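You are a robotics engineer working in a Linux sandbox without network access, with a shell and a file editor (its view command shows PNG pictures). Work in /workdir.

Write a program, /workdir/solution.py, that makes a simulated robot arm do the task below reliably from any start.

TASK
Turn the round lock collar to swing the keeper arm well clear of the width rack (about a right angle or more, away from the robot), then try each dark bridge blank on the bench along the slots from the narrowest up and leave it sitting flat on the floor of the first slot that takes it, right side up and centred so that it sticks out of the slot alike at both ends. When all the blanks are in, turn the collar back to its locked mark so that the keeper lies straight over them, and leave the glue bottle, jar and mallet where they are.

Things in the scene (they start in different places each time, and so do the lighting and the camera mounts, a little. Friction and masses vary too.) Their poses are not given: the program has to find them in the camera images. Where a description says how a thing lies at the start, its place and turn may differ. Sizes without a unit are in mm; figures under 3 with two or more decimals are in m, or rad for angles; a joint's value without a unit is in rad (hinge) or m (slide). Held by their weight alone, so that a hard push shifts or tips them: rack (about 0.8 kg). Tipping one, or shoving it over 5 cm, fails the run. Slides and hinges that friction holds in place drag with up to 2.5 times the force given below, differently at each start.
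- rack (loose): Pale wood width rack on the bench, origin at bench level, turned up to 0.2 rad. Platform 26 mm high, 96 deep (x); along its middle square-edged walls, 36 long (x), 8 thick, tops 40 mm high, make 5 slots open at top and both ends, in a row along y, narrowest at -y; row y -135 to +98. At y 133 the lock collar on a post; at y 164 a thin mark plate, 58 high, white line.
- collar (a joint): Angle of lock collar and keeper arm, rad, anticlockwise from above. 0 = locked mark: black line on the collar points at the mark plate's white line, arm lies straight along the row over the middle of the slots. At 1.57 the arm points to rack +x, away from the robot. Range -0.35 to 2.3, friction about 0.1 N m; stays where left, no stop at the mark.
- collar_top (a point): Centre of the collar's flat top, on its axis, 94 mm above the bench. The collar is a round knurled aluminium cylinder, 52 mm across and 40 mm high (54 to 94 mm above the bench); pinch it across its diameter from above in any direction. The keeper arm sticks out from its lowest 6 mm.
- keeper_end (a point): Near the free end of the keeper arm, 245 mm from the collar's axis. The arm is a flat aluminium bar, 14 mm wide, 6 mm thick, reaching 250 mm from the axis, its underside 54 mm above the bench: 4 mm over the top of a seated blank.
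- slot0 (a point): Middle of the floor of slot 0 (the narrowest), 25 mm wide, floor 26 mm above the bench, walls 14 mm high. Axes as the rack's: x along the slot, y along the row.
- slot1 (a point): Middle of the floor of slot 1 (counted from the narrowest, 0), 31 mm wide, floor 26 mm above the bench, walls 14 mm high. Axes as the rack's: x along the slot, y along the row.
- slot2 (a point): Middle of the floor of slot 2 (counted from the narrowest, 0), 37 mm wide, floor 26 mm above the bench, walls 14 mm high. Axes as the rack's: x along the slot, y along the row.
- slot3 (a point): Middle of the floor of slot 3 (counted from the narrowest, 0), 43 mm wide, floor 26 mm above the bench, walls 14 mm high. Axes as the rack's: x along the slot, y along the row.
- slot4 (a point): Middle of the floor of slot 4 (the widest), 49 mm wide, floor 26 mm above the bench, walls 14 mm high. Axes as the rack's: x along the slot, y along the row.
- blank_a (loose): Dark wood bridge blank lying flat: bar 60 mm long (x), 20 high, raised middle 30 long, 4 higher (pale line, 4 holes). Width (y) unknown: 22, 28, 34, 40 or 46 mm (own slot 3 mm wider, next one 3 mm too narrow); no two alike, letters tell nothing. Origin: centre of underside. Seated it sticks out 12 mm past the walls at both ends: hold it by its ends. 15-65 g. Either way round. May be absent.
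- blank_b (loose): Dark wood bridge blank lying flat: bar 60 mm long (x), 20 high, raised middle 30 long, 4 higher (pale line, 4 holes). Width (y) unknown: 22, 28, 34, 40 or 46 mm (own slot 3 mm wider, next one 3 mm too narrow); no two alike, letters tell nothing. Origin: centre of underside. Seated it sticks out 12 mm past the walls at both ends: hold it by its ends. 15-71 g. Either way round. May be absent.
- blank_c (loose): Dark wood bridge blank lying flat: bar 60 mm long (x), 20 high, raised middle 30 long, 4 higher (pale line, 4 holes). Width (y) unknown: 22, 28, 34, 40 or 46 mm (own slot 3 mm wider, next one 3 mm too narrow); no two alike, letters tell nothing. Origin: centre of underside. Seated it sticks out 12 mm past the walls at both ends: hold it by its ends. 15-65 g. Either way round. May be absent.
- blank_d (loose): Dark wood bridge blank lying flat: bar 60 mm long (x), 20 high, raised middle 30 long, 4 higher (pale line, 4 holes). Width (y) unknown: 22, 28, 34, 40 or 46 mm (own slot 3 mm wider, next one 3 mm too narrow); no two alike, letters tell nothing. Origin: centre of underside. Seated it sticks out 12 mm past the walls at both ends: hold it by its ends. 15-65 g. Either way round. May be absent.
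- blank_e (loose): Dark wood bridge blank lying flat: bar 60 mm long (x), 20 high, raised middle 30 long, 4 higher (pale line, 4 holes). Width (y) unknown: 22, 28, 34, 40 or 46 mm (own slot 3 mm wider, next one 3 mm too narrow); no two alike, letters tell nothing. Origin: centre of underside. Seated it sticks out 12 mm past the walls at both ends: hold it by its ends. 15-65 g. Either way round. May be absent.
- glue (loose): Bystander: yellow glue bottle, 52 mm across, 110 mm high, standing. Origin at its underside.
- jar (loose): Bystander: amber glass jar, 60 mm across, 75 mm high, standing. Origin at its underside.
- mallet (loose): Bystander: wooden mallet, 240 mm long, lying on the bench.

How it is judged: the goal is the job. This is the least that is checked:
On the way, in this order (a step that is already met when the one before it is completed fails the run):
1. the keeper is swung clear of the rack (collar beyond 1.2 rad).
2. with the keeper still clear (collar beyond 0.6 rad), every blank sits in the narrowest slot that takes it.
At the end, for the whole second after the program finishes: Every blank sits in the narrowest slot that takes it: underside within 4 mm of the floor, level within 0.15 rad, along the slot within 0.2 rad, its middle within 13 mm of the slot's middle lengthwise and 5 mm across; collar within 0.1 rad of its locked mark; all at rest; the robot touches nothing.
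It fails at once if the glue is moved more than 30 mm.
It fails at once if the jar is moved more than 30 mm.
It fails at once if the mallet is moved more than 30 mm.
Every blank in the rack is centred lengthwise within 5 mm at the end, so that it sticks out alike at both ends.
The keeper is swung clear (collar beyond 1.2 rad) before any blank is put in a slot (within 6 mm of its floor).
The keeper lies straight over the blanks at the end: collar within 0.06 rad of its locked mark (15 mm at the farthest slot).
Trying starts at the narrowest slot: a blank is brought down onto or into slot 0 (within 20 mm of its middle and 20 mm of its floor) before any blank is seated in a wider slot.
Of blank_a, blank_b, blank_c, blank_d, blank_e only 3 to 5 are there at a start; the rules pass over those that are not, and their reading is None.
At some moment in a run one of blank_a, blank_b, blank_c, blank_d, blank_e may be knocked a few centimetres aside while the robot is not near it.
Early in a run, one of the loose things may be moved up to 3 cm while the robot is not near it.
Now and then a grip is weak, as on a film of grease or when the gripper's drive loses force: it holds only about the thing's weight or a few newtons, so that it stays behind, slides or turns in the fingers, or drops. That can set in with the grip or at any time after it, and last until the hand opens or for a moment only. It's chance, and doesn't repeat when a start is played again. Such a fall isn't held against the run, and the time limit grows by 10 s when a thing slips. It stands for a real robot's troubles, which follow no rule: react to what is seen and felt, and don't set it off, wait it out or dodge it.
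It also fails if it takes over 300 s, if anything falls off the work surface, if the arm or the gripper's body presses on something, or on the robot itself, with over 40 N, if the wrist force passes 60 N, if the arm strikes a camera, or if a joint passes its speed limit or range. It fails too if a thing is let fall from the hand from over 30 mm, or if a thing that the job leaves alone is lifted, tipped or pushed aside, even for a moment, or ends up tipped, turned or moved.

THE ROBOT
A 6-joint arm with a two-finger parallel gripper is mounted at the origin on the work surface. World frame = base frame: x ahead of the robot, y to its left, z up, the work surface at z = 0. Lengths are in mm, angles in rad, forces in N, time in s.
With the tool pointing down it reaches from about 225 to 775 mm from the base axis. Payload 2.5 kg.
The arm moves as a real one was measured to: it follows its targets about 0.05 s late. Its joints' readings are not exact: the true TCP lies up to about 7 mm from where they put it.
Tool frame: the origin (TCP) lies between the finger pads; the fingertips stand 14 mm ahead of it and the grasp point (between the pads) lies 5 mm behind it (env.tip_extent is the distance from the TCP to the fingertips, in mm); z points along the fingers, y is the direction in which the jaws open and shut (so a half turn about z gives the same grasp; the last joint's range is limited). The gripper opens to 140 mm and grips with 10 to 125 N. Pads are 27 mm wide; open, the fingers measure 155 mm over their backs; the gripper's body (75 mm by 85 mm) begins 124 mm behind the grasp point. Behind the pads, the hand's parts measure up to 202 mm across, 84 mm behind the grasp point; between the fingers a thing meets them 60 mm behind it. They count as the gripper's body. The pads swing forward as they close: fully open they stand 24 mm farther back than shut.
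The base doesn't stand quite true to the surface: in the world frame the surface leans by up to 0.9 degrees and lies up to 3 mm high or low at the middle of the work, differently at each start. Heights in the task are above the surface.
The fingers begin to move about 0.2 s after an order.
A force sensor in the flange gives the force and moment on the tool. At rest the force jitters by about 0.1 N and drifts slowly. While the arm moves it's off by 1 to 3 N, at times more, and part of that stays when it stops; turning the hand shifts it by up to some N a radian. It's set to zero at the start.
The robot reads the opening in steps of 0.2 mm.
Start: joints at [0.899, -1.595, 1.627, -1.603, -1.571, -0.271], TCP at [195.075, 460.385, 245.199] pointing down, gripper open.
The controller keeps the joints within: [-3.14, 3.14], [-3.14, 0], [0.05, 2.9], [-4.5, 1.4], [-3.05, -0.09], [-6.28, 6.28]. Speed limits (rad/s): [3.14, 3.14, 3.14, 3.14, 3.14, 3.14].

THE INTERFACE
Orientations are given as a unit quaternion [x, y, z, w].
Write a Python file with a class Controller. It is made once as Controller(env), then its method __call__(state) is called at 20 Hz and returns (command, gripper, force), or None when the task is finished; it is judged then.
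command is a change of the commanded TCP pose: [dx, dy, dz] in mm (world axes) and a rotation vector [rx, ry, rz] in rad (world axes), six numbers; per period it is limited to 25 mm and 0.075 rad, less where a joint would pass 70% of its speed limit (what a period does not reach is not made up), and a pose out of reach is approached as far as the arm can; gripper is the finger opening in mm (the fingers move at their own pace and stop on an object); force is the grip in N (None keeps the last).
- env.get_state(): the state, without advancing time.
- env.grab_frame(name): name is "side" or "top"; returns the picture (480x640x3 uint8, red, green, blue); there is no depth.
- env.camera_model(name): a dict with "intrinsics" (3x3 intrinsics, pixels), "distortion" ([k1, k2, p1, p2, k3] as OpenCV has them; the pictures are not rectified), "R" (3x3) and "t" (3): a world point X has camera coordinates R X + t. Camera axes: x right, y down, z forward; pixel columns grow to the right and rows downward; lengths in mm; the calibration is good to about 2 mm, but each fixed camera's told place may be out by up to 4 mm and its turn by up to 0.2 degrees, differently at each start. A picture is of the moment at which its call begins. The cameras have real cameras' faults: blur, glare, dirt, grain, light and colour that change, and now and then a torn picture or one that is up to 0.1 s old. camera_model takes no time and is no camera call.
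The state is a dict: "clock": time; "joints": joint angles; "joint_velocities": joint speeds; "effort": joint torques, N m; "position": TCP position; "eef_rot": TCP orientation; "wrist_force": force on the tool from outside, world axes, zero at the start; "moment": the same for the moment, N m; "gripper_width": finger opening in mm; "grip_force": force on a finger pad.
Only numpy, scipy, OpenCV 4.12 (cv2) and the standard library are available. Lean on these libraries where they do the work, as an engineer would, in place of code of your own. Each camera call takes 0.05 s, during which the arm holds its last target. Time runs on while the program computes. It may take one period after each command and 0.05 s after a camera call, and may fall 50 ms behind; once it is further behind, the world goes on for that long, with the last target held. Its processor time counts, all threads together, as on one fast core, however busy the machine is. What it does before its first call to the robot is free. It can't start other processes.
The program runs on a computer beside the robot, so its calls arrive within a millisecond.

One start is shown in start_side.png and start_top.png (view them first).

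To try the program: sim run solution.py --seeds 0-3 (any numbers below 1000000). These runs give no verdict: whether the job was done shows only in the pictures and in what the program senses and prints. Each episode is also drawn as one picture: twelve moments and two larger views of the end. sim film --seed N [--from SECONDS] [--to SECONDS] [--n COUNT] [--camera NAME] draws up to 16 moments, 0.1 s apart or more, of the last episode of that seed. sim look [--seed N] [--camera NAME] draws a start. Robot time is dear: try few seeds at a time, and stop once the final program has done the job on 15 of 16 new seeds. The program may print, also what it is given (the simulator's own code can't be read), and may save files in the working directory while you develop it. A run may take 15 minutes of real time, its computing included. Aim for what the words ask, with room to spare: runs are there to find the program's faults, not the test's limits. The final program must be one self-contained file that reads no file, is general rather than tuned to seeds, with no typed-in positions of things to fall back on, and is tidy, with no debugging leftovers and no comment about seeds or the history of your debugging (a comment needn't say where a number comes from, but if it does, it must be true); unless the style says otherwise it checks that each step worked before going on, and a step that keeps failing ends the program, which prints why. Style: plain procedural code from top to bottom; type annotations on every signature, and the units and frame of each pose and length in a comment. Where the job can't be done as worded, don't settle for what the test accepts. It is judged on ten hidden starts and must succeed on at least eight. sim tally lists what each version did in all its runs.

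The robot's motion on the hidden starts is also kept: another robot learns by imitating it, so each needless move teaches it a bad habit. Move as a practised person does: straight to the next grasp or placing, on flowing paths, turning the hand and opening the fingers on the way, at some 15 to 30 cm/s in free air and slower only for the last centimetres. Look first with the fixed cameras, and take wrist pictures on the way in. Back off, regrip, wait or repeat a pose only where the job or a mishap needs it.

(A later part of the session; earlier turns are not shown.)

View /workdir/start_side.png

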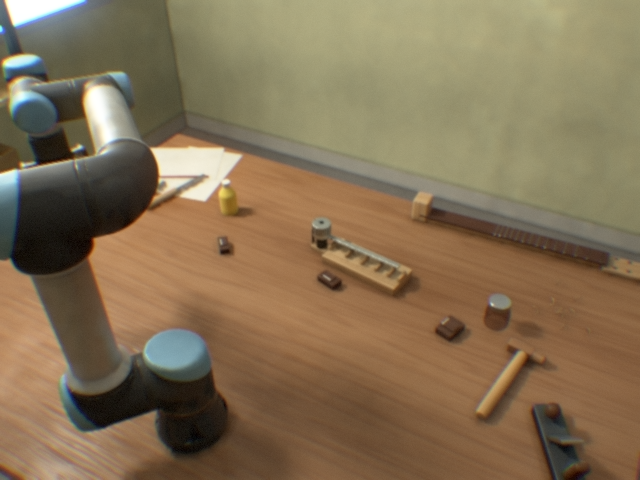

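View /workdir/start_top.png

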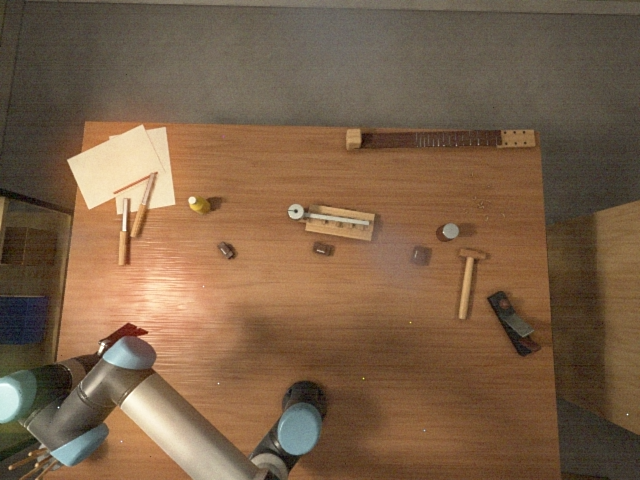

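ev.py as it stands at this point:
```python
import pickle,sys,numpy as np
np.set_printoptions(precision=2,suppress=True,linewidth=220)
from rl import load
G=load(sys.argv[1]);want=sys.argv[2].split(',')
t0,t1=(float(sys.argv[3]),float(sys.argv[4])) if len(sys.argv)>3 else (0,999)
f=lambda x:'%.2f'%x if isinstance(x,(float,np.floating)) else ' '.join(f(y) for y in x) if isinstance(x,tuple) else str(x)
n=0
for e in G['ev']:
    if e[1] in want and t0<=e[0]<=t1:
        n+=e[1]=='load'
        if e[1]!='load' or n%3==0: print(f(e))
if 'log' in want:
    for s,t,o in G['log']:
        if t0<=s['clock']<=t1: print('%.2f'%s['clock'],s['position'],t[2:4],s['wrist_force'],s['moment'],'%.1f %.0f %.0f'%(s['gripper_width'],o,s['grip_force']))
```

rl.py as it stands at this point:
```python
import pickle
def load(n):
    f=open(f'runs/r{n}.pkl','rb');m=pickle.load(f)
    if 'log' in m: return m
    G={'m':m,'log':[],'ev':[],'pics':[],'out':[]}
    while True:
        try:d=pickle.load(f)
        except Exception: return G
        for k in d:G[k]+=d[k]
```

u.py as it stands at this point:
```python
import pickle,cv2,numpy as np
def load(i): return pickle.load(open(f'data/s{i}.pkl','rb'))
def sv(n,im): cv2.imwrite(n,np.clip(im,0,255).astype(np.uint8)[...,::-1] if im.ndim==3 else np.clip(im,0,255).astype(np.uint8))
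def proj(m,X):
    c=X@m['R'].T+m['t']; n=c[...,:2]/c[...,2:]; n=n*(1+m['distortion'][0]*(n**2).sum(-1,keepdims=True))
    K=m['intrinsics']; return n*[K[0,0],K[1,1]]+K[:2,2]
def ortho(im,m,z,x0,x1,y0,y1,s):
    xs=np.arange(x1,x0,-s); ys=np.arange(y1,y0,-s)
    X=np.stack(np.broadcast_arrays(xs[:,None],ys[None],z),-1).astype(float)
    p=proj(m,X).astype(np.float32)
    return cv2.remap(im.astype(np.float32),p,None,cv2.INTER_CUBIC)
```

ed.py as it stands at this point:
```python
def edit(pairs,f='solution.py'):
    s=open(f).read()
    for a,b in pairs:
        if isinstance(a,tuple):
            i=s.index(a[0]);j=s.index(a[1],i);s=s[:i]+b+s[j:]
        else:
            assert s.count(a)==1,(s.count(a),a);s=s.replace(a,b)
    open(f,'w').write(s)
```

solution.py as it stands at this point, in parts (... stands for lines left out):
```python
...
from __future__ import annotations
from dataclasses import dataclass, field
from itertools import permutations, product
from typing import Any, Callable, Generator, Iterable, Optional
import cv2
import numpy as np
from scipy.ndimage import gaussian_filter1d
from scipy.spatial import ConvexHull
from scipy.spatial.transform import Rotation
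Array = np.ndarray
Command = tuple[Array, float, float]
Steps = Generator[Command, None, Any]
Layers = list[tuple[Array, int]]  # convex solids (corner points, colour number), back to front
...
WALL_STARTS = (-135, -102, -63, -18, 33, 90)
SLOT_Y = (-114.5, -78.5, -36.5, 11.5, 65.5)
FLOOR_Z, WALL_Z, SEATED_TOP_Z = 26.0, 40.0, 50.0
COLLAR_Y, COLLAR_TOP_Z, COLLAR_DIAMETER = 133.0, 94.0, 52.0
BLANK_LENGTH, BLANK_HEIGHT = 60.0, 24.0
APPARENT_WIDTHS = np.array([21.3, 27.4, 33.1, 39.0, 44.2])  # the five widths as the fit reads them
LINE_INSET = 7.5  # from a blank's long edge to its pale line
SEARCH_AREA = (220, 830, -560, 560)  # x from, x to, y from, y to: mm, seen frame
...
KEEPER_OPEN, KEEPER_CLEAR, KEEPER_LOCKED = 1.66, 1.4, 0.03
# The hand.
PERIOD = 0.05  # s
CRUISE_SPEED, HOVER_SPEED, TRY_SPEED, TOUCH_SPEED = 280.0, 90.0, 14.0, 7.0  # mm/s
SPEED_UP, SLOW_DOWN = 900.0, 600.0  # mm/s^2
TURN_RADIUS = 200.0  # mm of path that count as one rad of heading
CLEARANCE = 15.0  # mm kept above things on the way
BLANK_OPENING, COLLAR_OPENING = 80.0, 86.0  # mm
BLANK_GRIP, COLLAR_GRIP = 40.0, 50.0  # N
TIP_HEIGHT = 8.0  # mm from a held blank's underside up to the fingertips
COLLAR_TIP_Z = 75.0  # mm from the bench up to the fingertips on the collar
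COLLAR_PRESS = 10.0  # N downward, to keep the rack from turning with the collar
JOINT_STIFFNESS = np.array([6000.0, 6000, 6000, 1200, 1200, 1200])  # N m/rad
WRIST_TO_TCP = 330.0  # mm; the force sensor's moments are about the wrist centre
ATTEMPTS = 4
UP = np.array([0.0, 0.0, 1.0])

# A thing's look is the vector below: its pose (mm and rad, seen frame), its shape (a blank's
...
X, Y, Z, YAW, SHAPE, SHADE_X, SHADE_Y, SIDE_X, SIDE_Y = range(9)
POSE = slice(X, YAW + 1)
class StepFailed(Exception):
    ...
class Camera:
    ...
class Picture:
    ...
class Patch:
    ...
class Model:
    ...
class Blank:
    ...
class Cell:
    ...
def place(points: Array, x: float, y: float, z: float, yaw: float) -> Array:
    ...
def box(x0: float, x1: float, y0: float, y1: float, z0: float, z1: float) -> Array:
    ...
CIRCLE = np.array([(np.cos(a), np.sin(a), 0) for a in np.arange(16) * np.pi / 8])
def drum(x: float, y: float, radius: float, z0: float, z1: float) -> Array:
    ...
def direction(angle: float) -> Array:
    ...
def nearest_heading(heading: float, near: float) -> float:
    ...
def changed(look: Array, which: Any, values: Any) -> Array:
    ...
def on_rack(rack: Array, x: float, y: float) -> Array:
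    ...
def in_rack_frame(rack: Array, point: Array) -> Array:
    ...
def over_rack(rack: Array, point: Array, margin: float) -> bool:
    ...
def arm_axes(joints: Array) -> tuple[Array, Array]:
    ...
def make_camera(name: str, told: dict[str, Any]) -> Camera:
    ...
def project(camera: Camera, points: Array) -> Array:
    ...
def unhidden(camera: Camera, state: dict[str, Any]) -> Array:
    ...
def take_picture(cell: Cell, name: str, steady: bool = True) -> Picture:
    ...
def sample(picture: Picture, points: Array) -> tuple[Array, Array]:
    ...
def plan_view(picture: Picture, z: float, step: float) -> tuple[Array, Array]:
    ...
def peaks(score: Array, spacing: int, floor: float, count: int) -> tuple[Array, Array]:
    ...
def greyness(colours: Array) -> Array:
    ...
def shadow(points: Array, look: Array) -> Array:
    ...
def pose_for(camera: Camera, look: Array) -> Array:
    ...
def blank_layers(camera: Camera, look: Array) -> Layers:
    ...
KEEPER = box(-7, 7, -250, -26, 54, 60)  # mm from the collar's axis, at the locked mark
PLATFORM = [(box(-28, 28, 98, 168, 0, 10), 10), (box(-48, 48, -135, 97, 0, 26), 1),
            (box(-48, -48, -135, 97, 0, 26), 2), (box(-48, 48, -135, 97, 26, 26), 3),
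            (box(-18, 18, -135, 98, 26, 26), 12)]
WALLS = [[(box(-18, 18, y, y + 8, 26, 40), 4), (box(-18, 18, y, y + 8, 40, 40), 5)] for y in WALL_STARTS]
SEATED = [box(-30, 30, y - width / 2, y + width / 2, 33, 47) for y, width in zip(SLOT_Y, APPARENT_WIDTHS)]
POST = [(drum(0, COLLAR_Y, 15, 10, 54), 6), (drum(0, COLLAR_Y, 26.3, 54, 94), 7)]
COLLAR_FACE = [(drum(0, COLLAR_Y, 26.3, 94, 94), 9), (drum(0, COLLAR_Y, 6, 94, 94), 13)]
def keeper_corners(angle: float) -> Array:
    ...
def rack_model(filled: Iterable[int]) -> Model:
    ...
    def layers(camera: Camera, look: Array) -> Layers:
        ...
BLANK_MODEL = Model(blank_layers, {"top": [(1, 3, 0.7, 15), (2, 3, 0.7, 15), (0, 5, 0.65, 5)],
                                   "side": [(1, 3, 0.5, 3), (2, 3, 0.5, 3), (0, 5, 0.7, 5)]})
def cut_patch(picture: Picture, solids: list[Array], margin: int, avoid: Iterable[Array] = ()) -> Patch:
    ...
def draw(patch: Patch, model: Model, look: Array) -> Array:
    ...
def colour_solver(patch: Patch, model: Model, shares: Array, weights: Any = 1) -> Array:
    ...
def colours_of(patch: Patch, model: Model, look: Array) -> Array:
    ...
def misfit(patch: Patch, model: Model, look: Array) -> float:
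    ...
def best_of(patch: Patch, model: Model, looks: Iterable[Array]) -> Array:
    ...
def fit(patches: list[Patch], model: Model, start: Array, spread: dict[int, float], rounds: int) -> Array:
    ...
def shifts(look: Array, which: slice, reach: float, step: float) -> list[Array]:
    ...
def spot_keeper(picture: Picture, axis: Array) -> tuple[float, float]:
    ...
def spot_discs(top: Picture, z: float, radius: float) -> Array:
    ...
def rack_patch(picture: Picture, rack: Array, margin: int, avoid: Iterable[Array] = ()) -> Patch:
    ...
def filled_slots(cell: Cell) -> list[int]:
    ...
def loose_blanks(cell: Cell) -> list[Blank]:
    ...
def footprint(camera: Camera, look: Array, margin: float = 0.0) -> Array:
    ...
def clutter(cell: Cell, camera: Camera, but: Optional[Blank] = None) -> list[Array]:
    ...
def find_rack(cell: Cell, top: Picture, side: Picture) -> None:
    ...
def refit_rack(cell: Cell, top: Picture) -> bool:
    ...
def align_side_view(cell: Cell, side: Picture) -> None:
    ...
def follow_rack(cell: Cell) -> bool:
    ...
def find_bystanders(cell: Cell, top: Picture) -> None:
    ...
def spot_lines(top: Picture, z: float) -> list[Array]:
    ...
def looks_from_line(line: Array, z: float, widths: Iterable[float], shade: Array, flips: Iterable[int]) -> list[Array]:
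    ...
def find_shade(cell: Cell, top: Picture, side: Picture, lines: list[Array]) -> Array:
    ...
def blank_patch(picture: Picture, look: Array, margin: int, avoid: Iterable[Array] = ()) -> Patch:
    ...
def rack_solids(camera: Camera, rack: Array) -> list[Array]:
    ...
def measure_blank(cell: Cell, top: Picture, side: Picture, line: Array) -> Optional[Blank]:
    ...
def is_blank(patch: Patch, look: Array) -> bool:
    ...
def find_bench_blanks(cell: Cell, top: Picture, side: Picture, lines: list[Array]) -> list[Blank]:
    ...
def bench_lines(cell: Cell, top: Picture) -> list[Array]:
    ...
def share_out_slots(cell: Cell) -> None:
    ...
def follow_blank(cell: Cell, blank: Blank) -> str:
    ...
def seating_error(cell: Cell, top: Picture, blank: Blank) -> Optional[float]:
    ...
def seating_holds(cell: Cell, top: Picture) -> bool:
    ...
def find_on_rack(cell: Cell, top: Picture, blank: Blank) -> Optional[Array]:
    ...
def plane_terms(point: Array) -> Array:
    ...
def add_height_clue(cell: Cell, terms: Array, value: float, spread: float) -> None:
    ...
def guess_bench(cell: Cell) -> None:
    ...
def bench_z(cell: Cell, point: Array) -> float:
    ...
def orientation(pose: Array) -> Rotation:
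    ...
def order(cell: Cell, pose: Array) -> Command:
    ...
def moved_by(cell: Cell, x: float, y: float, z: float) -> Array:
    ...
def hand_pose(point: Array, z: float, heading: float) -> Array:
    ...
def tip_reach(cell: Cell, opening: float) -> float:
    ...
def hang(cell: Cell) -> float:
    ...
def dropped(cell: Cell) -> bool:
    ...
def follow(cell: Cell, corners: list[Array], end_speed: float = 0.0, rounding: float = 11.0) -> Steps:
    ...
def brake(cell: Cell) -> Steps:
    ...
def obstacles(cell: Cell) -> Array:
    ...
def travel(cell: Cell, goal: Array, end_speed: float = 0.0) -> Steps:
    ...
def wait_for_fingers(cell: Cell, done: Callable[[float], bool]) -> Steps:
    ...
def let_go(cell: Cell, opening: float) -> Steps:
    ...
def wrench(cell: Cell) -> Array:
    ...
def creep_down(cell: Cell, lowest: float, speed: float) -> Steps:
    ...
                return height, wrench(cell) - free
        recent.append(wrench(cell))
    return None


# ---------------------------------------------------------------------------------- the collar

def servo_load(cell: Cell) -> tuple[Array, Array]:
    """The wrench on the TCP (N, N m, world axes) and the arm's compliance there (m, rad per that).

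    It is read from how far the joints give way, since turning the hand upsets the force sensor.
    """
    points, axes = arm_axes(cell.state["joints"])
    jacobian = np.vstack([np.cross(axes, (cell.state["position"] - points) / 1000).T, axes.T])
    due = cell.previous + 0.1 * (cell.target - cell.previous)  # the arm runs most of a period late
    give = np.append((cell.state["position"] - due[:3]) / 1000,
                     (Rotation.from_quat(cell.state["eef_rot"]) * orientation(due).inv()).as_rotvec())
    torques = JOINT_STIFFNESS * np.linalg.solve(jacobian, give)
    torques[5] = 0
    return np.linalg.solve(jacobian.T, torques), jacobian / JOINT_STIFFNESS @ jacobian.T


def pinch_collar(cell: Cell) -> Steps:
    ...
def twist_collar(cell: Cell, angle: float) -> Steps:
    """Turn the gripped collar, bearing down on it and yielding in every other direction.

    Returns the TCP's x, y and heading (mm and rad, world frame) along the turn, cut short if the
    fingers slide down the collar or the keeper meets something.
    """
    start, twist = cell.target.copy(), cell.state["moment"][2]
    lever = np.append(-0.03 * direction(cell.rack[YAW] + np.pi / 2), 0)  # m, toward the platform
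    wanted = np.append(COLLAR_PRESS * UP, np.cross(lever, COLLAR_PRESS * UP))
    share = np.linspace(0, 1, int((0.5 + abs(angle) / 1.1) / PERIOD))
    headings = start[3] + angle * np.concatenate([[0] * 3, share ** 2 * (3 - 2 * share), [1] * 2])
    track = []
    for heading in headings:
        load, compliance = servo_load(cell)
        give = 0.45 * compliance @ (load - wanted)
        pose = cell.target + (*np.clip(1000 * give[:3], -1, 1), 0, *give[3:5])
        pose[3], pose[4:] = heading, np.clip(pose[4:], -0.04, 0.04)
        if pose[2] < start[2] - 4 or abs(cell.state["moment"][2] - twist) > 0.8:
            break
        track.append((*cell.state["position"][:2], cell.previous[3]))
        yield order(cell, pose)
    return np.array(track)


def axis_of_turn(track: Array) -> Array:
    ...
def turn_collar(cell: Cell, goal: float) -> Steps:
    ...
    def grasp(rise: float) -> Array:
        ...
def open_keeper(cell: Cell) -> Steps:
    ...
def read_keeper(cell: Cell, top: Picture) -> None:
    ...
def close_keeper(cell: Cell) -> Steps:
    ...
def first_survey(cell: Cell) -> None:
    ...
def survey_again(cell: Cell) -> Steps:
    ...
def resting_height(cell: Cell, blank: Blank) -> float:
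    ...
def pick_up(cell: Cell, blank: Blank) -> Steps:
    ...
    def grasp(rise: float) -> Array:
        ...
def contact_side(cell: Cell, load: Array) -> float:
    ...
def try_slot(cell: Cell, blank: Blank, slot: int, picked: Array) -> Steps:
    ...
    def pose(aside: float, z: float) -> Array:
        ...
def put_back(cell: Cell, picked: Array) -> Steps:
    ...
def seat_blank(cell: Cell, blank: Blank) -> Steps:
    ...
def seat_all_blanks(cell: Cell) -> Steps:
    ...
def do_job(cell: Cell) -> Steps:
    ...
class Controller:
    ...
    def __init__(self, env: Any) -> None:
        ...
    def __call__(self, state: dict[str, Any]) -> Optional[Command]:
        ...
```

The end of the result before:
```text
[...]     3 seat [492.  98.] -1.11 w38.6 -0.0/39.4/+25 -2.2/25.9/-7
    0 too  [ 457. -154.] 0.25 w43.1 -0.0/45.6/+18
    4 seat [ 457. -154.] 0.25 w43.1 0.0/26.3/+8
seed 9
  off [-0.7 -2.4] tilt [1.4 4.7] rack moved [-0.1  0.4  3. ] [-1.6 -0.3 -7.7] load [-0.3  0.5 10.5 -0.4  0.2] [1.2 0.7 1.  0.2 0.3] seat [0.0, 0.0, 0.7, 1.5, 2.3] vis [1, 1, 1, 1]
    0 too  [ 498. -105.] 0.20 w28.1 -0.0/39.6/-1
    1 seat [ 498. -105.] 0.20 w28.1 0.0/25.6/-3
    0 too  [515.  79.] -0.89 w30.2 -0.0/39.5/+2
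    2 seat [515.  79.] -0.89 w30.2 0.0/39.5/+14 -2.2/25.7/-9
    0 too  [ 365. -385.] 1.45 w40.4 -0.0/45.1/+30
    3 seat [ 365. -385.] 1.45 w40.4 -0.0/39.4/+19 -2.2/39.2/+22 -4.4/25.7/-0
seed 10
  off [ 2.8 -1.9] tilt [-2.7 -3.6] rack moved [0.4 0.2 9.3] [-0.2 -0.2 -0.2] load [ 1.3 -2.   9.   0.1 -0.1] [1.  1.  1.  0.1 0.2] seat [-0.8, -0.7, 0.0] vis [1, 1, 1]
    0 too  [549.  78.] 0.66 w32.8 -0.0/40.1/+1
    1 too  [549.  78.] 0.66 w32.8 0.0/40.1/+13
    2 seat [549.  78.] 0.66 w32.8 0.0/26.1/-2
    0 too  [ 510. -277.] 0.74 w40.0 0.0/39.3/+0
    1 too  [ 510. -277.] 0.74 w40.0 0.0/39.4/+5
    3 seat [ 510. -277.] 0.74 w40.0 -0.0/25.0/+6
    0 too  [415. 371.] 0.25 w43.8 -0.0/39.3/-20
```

```bash
cd /workdir; python3 ev.py 7 load,pinch 0 9 | cut -c1-120; python3 ev.py 10 log 34.6 35.8;  python3 ev.py 10 log 100 100.3; cat > pv.py <<'E'
import sys,numpy as np,cv2,solution as S
from rl import load
from u import sv
o=[]
for n in sys.argv[1:]:
    G=load(n);cam=S.make_camera('top',G['m']['top']);T=[p for p in G['pics'] if p[0]=='top'];r=[]
    R=[e for e in G['ev'] if e[1]=='refit']
    for k in (-2,-1):
        e=R[k];fr=[p[1] for p in T if abs(p[2]['clock']-e[0])<1e-6];im=np.median(fr,0).astype(np.float32)
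        xs,ys=np.arange(70,-70,-.4),np.arange(170,-150,-.4)
        P=S.place(np.stack(np.broadcast_arrays(xs[:,None],ys[None],46.),-1),*e[3][:4])
        v=cv2.remap(im,S.project(cam,P).astype(np.float32),None,cv2.INTER_CUBIC);v*=130/v.mean()
        v[[100,250],::6]=(0,255,0);r.append(v)
    o.append(np.hstack(r))
sv('pics/z.png',np.vstack(o))
E
python3 pv.py 1 4 6 9
```

View /workdir/pics/z.png

```text
5.08 pinch True [688.68 131.35  87.75  -1.73   0.     0.  ] [688.86 132.4 ]
5.17 load [-3.09 -1.45  7.32  0.29 -0.38 -0.  ] [688.11 131.3   87.12  -1.73   0.     0.  ] -0.18
5.33 load [-0.62 -0.56 10.34  0.12 -0.27 -0.  ] [687.84 131.28  86.85  -1.73   0.     0.  ] -0.26
5.47 load [-0.98 -1.16  9.98 -0.   -0.28 -0.  ] [687.91 131.29  86.95  -1.68   0.     0.  ] -0.27
5.62 load [-1.41 -2.4   9.84 -0.25 -0.31 -0.  ] [687.89 131.04  86.96  -1.59   0.     0.  ] -0.28
5.78 load [-1.35 -2.93  9.87 -0.35 -0.39  0.  ] [687.87 130.48  86.95  -1.46  -0.     0.  ] -0.28
5.92 load [-0.98 -3.24  9.11 -0.56 -0.65  0.  ] [687.94 129.77  86.96  -1.29  -0.     0.  ] -0.29
6.08 load [-0.11 -3.09  7.76 -0.82 -1.06  0.  ] [688.14 128.93  86.97  -1.11  -0.     0.  ] -0.28
6.22 load [ 1.65 -2.85  7.83 -0.84 -0.91  0.01] [688.62 128.04  87.03  -0.92  -0.01   0.  ] -0.28
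6.38 load [ 0.06 -3.63  8.99 -0.47 -0.88  0.01] [689.16 127.16  87.2   -0.73  -0.01  -0.  ] -0.26
6.53 load [-0.88 -4.03  9.1  -0.25 -0.72  0.01] [689.49 126.25  87.34  -0.55  -0.01  -0.  ] -0.25
6.67 load [-0.91 -3.53  8.52 -0.01 -0.96  0.01] [689.71 125.44  87.4   -0.39  -0.01  -0.  ] -0.25
6.83 load [-0.69 -2.72  8.23  0.1  -1.    0.01] [689.98 124.83  87.44  -0.26  -0.01  -0.  ] -0.25
6.97 load [-0.69 -2.2   8.18  0.22 -1.05  0.01] [690.26 124.42  87.47  -0.16  -0.01  -0.  ] -0.24
7.12 load [-0.91 -1.41  8.22  0.22 -1.03  0.01] [690.52 124.19  87.49  -0.11  -0.01  -0.  ] -0.24
34.62 [ 672.54 -185.66   66.36] [66.16 -0.14] [-6.86 -0.95 17.67] [0.28 2.39 0.05] 57.9 44 42
34.67 [ 672.54 -185.72   66.43] [65.46 -0.14] [-5.57 -0.83 13.34] [0.32 1.84 0.03] 57.9 44 42
34.73 [ 672.59 -185.6    66.7 ] [64.76 -0.14] [-3.1  -0.06  7.25] [0.27 1.03 0.02] 57.9 44 42
34.77 [ 672.63 -185.64   66.38] [64.06 -0.14] [-5.81 -0.68 15.5 ] [0.32 1.97 0.09] 57.9 44 42
34.83 [ 672.67 -185.8    66.1 ] [65.9  -0.14] [-6.9  -1.2  18.68] [0.32 2.5  0.09] 57.9 44 43
34.88 [ 672.63 -185.81   66.08] [65.2  -0.14] [-5.07 -1.38 13.28] [0.23 1.64 0.04] 57.9 44 42
34.92 [ 672.65 -185.61   66.46] [64.5  -0.14] [-2.05 -0.14  4.82] [0.11 0.51 0.02] 57.9 44 41
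34.98 [ 672.7  -185.71   66.1 ] [63.8  -0.14] [-4.42 -1.05 13.87] [0.09 1.44 0.07] 57.9 44 42
35.02 [ 672.74 -185.85   65.82] [65.62 -0.14] [-6.9  -1.1  19.41] [0.28 2.31 0.11] 57.9 44 43
35.08 [ 672.68 -185.87   65.85] [64.92 -0.14] [-4.96 -1.13 13.82] [0.2  1.57 0.05] 57.9 44 42
35.12 [ 672.67 -185.66   66.23] [64.22 -0.14] [-2.08 -1.    5.2 ] [-0.04  0.58  0.01] 57.9 44 42
35.17 [ 672.73 -185.77   65.89] [63.52 -0.14] [-4.78 -1.56 14.35] [0.03 1.48 0.06] 57.9 44 42
35.23 [ 672.77 -185.92   65.6 ] [65.4  -0.14] [-7.23 -1.63 21.29] [0.24 2.47 0.13] 57.9 44 43
35.27 [ 672.7  -185.91   65.61] [64.7  -0.14] [-4.2  -1.61 13.31] [0.09 1.39 0.04] 57.9 44 42
35.33 [ 672.68 -185.72   65.99] [64.   -0.14] [-1.72 -1.64  4.58] [-0.32  0.42 -0.01] 57.9 44 42
35.38 [ 672.73 -185.83   65.64] [63.3  -0.14] [-4.25 -1.77 13.78] [-0.12  1.32  0.04] 57.9 44 42
35.42 [ 672.79 -185.96   65.37] [65.17 -0.14] [-7.15 -1.83 20.64] [0.12 2.32 0.1 ] 57.9 44 43
35.48 [ 672.73 -185.97   65.45] [64.47 -0.14] [-4.89 -1.5  13.97] [0.09 1.48 0.05] 57.9 44 42
35.52 [ 672.69 -185.77   65.84] [63.77 -0.14] [-1.82 -1.74  5.28] [-0.36  0.52 -0.01] 57.9 44 42
35.58 [ 672.74 -185.87   65.47] [63.07 -0.14] [-4.23 -2.03 14.5 ] [-0.15  1.42  0.05] 57.9 44 43
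35.62 [ 672.79 -186.01   65.21] [65.01 -0.14] [-6.77 -1.88 20.49] [0.09 2.43 0.13] 57.9 44 43
35.67 [ 672.72 -186.     65.22] [64.31 -0.14] [-3.91 -1.77 13.2 ] [-0.05  1.37  0.05] 57.9 44 43
35.73 [ 672.69 -185.83   65.63] [63.61 -0.14] [-1.37 -2.35  4.21] [-0.54  0.36 -0.01] 57.9 44 42
35.77 [ 672.74 -185.93   65.25] [62.91 -0.14] [-3.72 -2.42 13.26] [-0.29  1.27  0.04] 57.9 44 43
100.03 [ 672.92 -186.17   62.11] [61.91 -0.14] [-7.41 -1.91 23.4 ] [0.09 2.46 0.09] 57.9 44 44
100.08 [ 672.87 -186.13   62.36] [61.21 -0.14] [-4.28 -2.85 13.99] [-0.31  1.29  0.07] 57.9 44 44
100.12 [ 672.8  -185.99   62.73] [60.51 -0.14] [-0.82 -3.41  4.77] [-0.8   0.2  -0.02] 57.9 44 43
100.17 [ 672.88 -186.09   62.37] [59.81 -0.14] [-3.41 -3.36 14.37] [-0.48  1.12  0.06] 57.9 44 44
100.22 [ 672.92 -186.17   62.12] [61.92 -0.14] [-7.45 -1.95 23.59] [0.09 2.47 0.08] 57.9 44 44
100.28 [ 672.86 -186.13   62.35] [61.22 -0.14] [-4.15 -3.   13.9 ] [-0.29  1.29  0.07] 57.9 44 44
```

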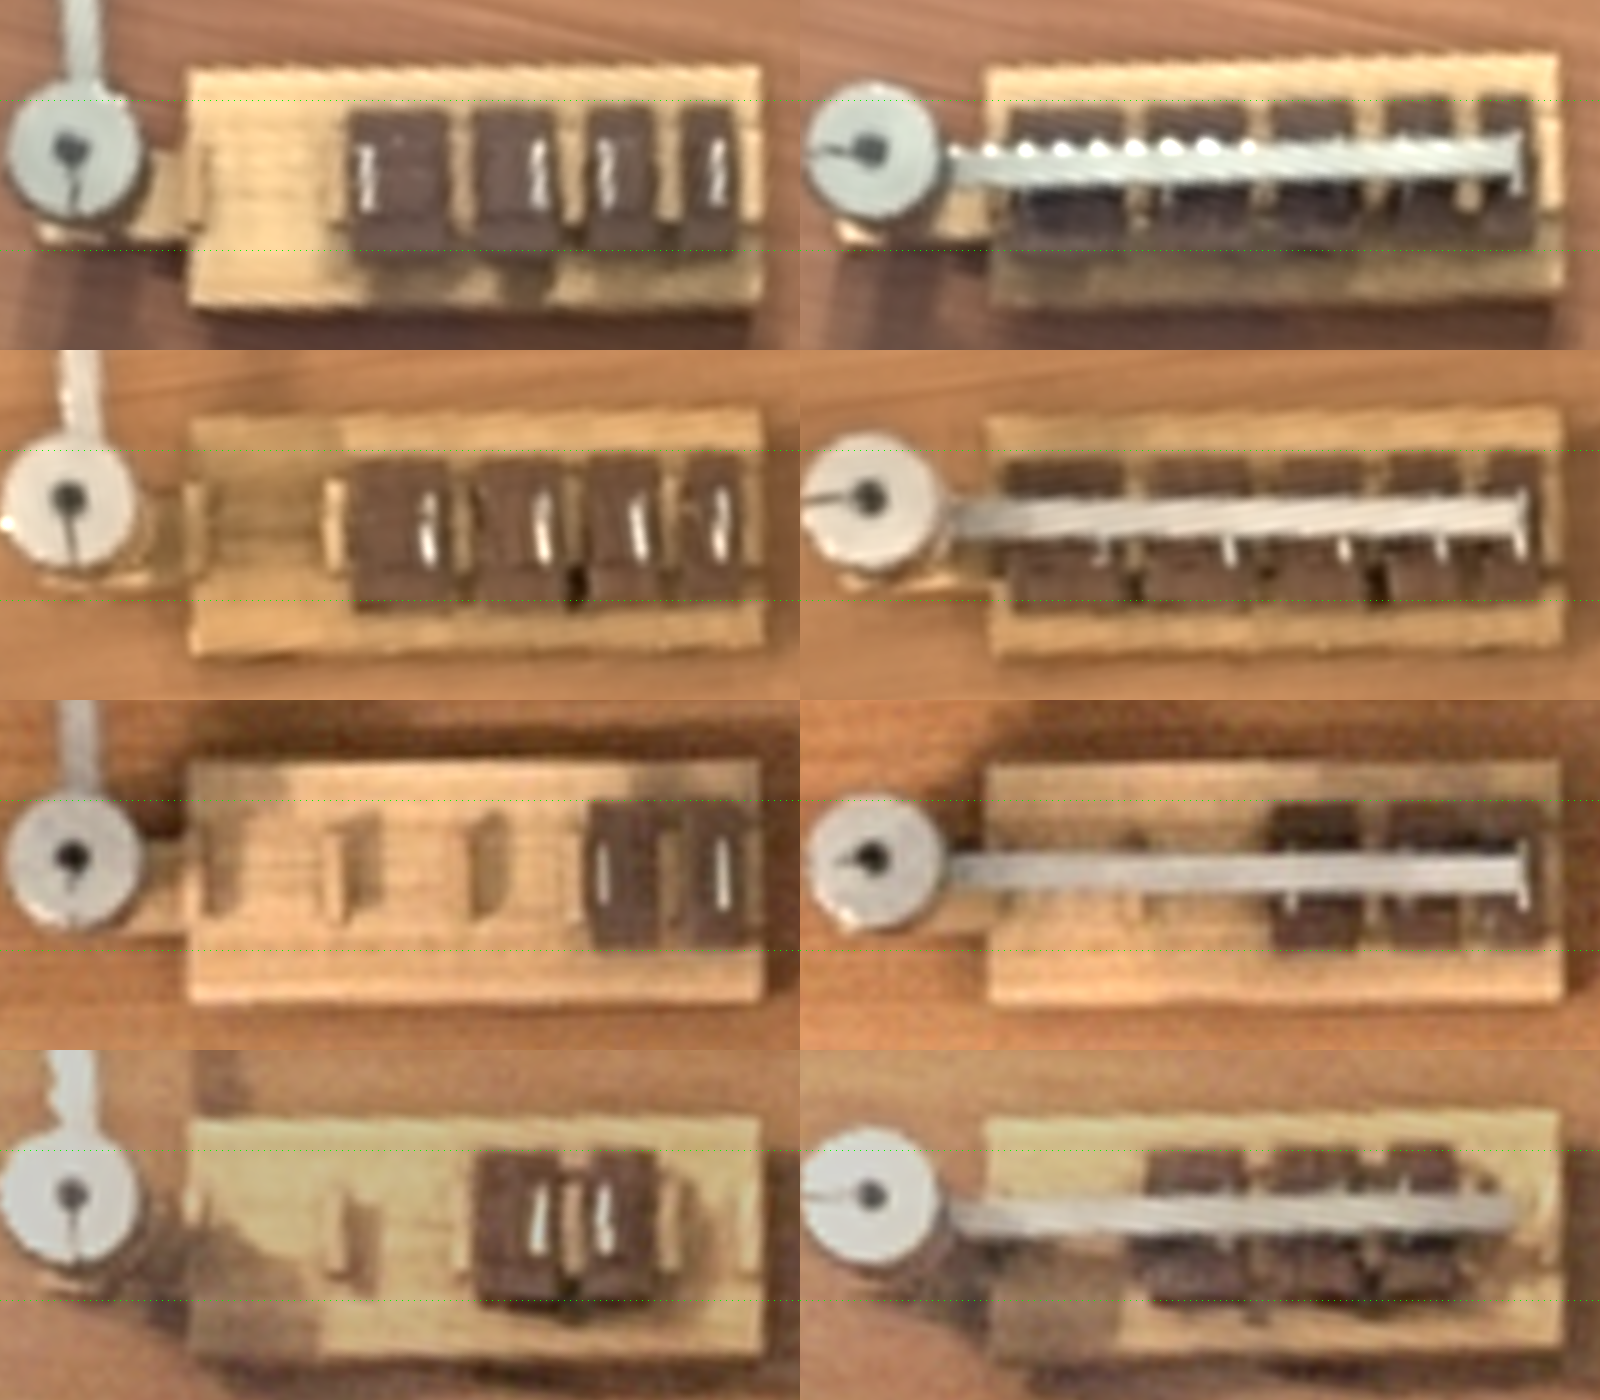

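```bash
cd /workdir; python3 - <<'E'
from ed import edit
edit([
("BLANK_GRIP, COLLAR_GRIP = 40.0, 50.0","BLANK_GRIP, COLLAR_GRIP = 40.0, 70.0"),
("COLLAR_PRESS = 10.0","COLLAR_PRESS = 20.0"),
(("    track = []\n    for heading","        if pose[2] < start"),'''    track = []
    orbit = np.zeros(2, complex)  # learnt shift (mm) and tilt (rad) per rad of turn, as x + iy at heading 0
    for heading in headings:
        load, compliance = servo_load(cell)
        give = 0.45 * compliance @ (load - wanted) * (1000, 1000, 1000, 1, 1, 1)
        sideways = give[[0, 3]] + 1j * give[[1, 4]]
        step = (heading - cell.target[3]) * np.exp(1j * heading)
        orbit += 40 * sideways * np.conj(step)
        shift, tilt = sideways + orbit * step
        pose = cell.target + (*np.clip([shift.real, shift.imag, give[2]], -1, 1), 0, tilt.real, tilt.imag)
        pose[3], pose[4:] = heading, np.clip(pose[4:], -0.04, 0.04)
'''),
("-0.03 * direction","-0.04 * direction"),
])
E
cat > ct_tail.py <<'E'
def do_job(cell):
    cell.cameras = {name: make_camera(name, cell.env.camera_model(name)) for name in ("top", "side")}
    jaw = Rotation.from_quat(cell.state["eef_rot"]).apply((0, 1, 0))
    cell.home = np.array(cell.state["position"])
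    cell.target = cell.previous = hand_pose(cell.home, cell.home[2], np.arctan2(jaw[1], jaw[0]))
    first_survey(cell)
    for g in (KEEPER_OPEN,0):
        r=cell.rack.copy();_G['L']=[]
        yield from turn_collar(cell,g)
        t=cell.target.copy();L=np.array(_G['L'])[8:]
        yield from travel(cell, hand_pose(cell.target[:2] + (-150, 70), 160, cell.target[3]))
        top=take_picture(cell,'top');read_keeper(cell,top);refit_rack(cell,top)
        print('\n@ collar moved',on_rack(cell.rack,0,133)-on_rack(r,0,133),'yaw %.0f keeper %.3f'%(1000*(cell.rack[3]-r[3]),cell.rack[4]),'off',cell.offset,'tilt',t[4:]*1000,'L',L.mean(0)[:5],L.std(0)[:5])
_wrap('servo_load',lambda r,c:_G['L'].append(r[0]))
E
cat solution.py dbg_tail.py ct_tail.py > dbg.py; sim run dbg.py --seeds 1,4,5,7 | grep -E '@|seed.*: (ran|stop)|rror'; rm runs/k_*
cat > o3.py <<'E'
import sys,numpy as np,cv2,solution as S
from solution import *
from rl import load
np.set_printoptions(precision=2,suppress=True,linewidth=220)
def edge_offsets(pic,points,normals,feature,reach=7):
    steps=np.arange(-reach,reach+.1,.5)
    col,shown=sample(pic,points[:,None]+steps[None,:,None]*normals[:,None])
    fall=-gaussian_filter1d(feature(col),2.5,axis=1,order=1,mode='nearest')
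    w=np.maximum(fall-.6*fall.max(1,keepdims=True),0)
    return (w*steps).sum(1)/(w.sum(1)+1e-9),shown.all(1)&(fall.max(1)>.008)
from scipy.optimize import least_squares
def efit(pic,rack):
    rack=rack.copy()
    rim=[((s*48,y,26),(s,0,0)) for s in(1,-1) for y in range(-128,92,6)]
    rim+=[((s*x,-135,26),(0,-1,0)) for s in(1,-1) for x in range(24,44,2)]+[((s*x,98,26),(0,1,0)) for s in(1,-1) for x in range(34,44,1)]
    rim+=[((26*np.cos(a),133+26*np.sin(a),94),(np.cos(a),np.sin(a),0)) for a in np.arange(32)*np.pi/16]
    P,N=np.array(rim).transpose(1,0,2);near=(P[:,0]==-48)*1.;grow=(P[:,2]==26)*1.;disc=1-grow
    for it in range(3):
        d,ok=edge_offsets(pic,place(P,*rack[:4]),place(N,0,0,0,rack[3]),lambda c:np.log(c[...,1:].sum(-1)+10))
        A=np.column_stack([N[:,0],N[:,1],P[:,0]*N[:,1]-P[:,1]*N[:,0],near,grow,disc])[ok]
        r=least_squares(lambda x:A@x-d[ok],np.zeros(6),lambda x:A,loss='cauchy',f_scale=.7,x_scale='jac')
        rack[:2]=on_rack(rack,*r.x[:2]);rack[3]+=r.x[2]
    return rack,r.x[3:],np.median(abs(r.fun))
for n in sys.argv[1:]:
    G=load(n);cam=S.make_camera('top',G['m']['top']);T=[p for p in G['pics'] if p[0]=='top'];print(n)
    for e in [e for e in G['ev'] if e[1]=='refit'][1:]:
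        fr=[p for p in T if abs(p[2]['clock']-e[0])<1e-6][:3];im=np.median([f[1] for f in fr],0).astype(np.float32);im*=100/im.mean()
        pic=Picture(cam,im,unhidden(cam,fr[0][2]));r,x,m=efit(pic,e[3]);print('  ',e[3][[0,1,3]]*(1,1,1000),(r-e[3])[[0,1,3]]*(1,1,1000),x,'%.2f'%m)
E
python3 o3.py 1 4 6 8 9
```

```text
seed 1: ran (16.31 s, 0.86 s of it while the program computed)
    @ collar moved [-0.47  0.44] yaw 4 keeper 1.654 off [ 6.87 -7.73] tilt [6.44 2.57] L [ 1.65 -2.18 20.02  0.18  0.36] [0.69 0.86 0.54 0.15 0.18]
    @ collar moved [ 0.76 -0.2 ] yaw 3 keeper 0.003 off [ 6.87 -7.73] tilt [6.89 3.83] L [ 0.86 -0.43 20.29 -0.51  0.22] [0.44 0.63 0.13 0.35 0.15]
seed 4: ran (16.74 s, 0.64 s of it while the program computed)
    @ collar moved [-0.12 -0.06] yaw 1 keeper 1.657 off [ 6.35 -1.04] tilt [0.21 1.59] L [ 0.76 -2.46 20.02  0.11  0.35] [0.84 1.24 0.39 0.19 0.1 ]
    @ collar moved [-0.31  0.04] yaw 2 keeper 0.002 off [ 6.35 -1.04] tilt [6.19 4.42] L [ 0.09 -0.4  20.14 -0.53  0.22] [0.48 0.41 0.15 0.23 0.17]
seed 5: ran (17.34 s, 0.84 s of it while the program computed)
    @ collar moved [0.05 0.85] yaw 3 keeper 1.656 off [ 5.15 -2.39] tilt [-2.88 -3.93] L [-0.89 -1.34 19.59 -0.4  -0.4 ] [0.89 0.93 0.74 0.35 0.33]
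    @ collar moved [ 0.48 -0.18] yaw -16 keeper 0.009 off [ 5.15 -2.39] tilt [19.95  1.54] L [ 0.84 -2.17 20.42  0.53  0.46] [0.35 0.78 0.43 0.36 0.19]
seed 7: ran (16.82 s, 0.68 s of it while the program computed)
    @ collar moved [-0.42  0.3 ] yaw 9 keeper 1.653 off [ 6.   -1.92] tilt [-5.13 -6.91] L [-1.64 -1.46 19.27 -0.46 -0.73] [1.05 1.01 0.75 0.42 0.31]
    @ collar moved [-2.47  0.51] yaw 39 keeper -0.054 off [ 6.   -1.92] tilt [21.93  8.28] L [-1.74 -2.17 21.05  0.61  0.08] [1.88 0.68 0.75 0.39 0.29]
1
   [634.78  64.02 174.71] [-0.11 -0.43  2.47] [ 2.28 -0.07 -0.21] 0.40
   [638.22  66.21 223.64] [-0.39 -0.58 -1.22] [ 2.    0.08 -0.18] 0.39
   [638.07  66.37 223.35] [-0.23 -0.74 -0.82] [ 2.02  0.08 -0.17] 0.33
   [637.92  66.35 221.71] [-0.14 -0.7   0.27] [ 1.94  0.12 -0.16] 0.39
   [637.61  66.32 219.87] [ 0.19 -0.69  2.47] [ 2.11  0.09 -0.16] 0.38
   [637.4   66.16 218.54] [ 0.37 -0.53  3.04] [ 2.15  0.11 -0.18] 0.43
   [634.78  65.41 205.47] [ 2.89  0.21 24.72] [ 3.3  -0.04 -0.33] 0.43
4
   [ 649.3    -4.3  -173.39] [-0.74 -0.32 -0.88] [-0.5   0.08  0.02] 0.52
   [ 653.05   -3.67 -119.66] [-0.23 -0.9  -2.39] [ 0.05 -0.2  -0.05] 0.57
   [ 653.     -3.68 -121.59] [-0.26 -0.73 -1.13] [ 0.03 -0.14 -0.05] 0.64
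   [ 652.41   -3.68 -126.22] [ 0.44 -0.82  3.82] [ 0.1  -0.28 -0.07] 0.54
   [ 652.25   -3.69 -128.05] [ 0.49 -0.88  4.3 ] [-0.57 -0.21 -0.01] 0.55
   [ 651.49   -3.62 -132.22] [ 1.31 -0.79 10.06] [-0.16 -0.15 -0.07] 0.61
   [ 650.68   -3.37 -126.52] [ 1.4  -0.34 12.1 ] [-0.78  0.21  0.14] 0.45
6
   [584.84 -32.02 -56.19] [ 0.39 -0.78  5.39] [-0.24  1.19  0.12] 0.44
   [587.8  -30.65 -21.22] [ 0.39 -0.73  1.4 ] [1.85 0.54 0.06] 0.46
   [587.57 -30.78 -19.12] [ 0.78 -0.57  1.01] [2.02 0.56 0.13] 0.41
   [587.43 -31.13 -20.55] [ 0.8  -0.13  2.35] [1.63 0.61 0.16] 0.35
   [587.24 -31.12 -14.52] [ 0.23 -0.38  6.54] [ 1.58  0.53 -0.06] 0.49
8
   [592.09 -66.15 111.2 ] [-0.3  -0.98  1.01] [-0.39  0.87  0.62] 0.41
   [592.3  -66.2  121.76] [-0.42 -0.87 -0.4 ] [-0.38  0.83  0.82] 0.40
   [592.08 -66.3  120.86] [-0.21 -0.77  0.59] [-0.31  0.8   0.77] 0.39
   [592.28 -66.26 121.22] [-0.51 -0.74  1.79] [0.21 0.76 1.01] 0.38
   [591.88 -66.49 119.34] [-0.08 -0.62  2.25] [-0.41  0.85  0.83] 0.41
   [591.57 -66.48 122.64] [ 0.04 -0.47 -0.09] [-0.39  0.79  0.56] 0.40
9
   [688.66  48.45 106.07] [-0.09 -0.68  1.57] [1.04 0.25 0.12] 0.44
   [688.6   48.87 109.07] [-0.17 -0.84 -1.46] [0.83 0.41 0.16] 0.41
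   [688.39  48.54 106.78] [ 0.14 -0.46  1.47] [1.09 0.22 0.17] 0.47
   [688.1   48.43 104.99] [ 0.33 -0.42  3.35] [0.98 0.37 0.04] 0.44
   [686.47  48.08  97.27] [ 1.91  0.15 15.42] [1.26 0.11 0.23] 0.44
```

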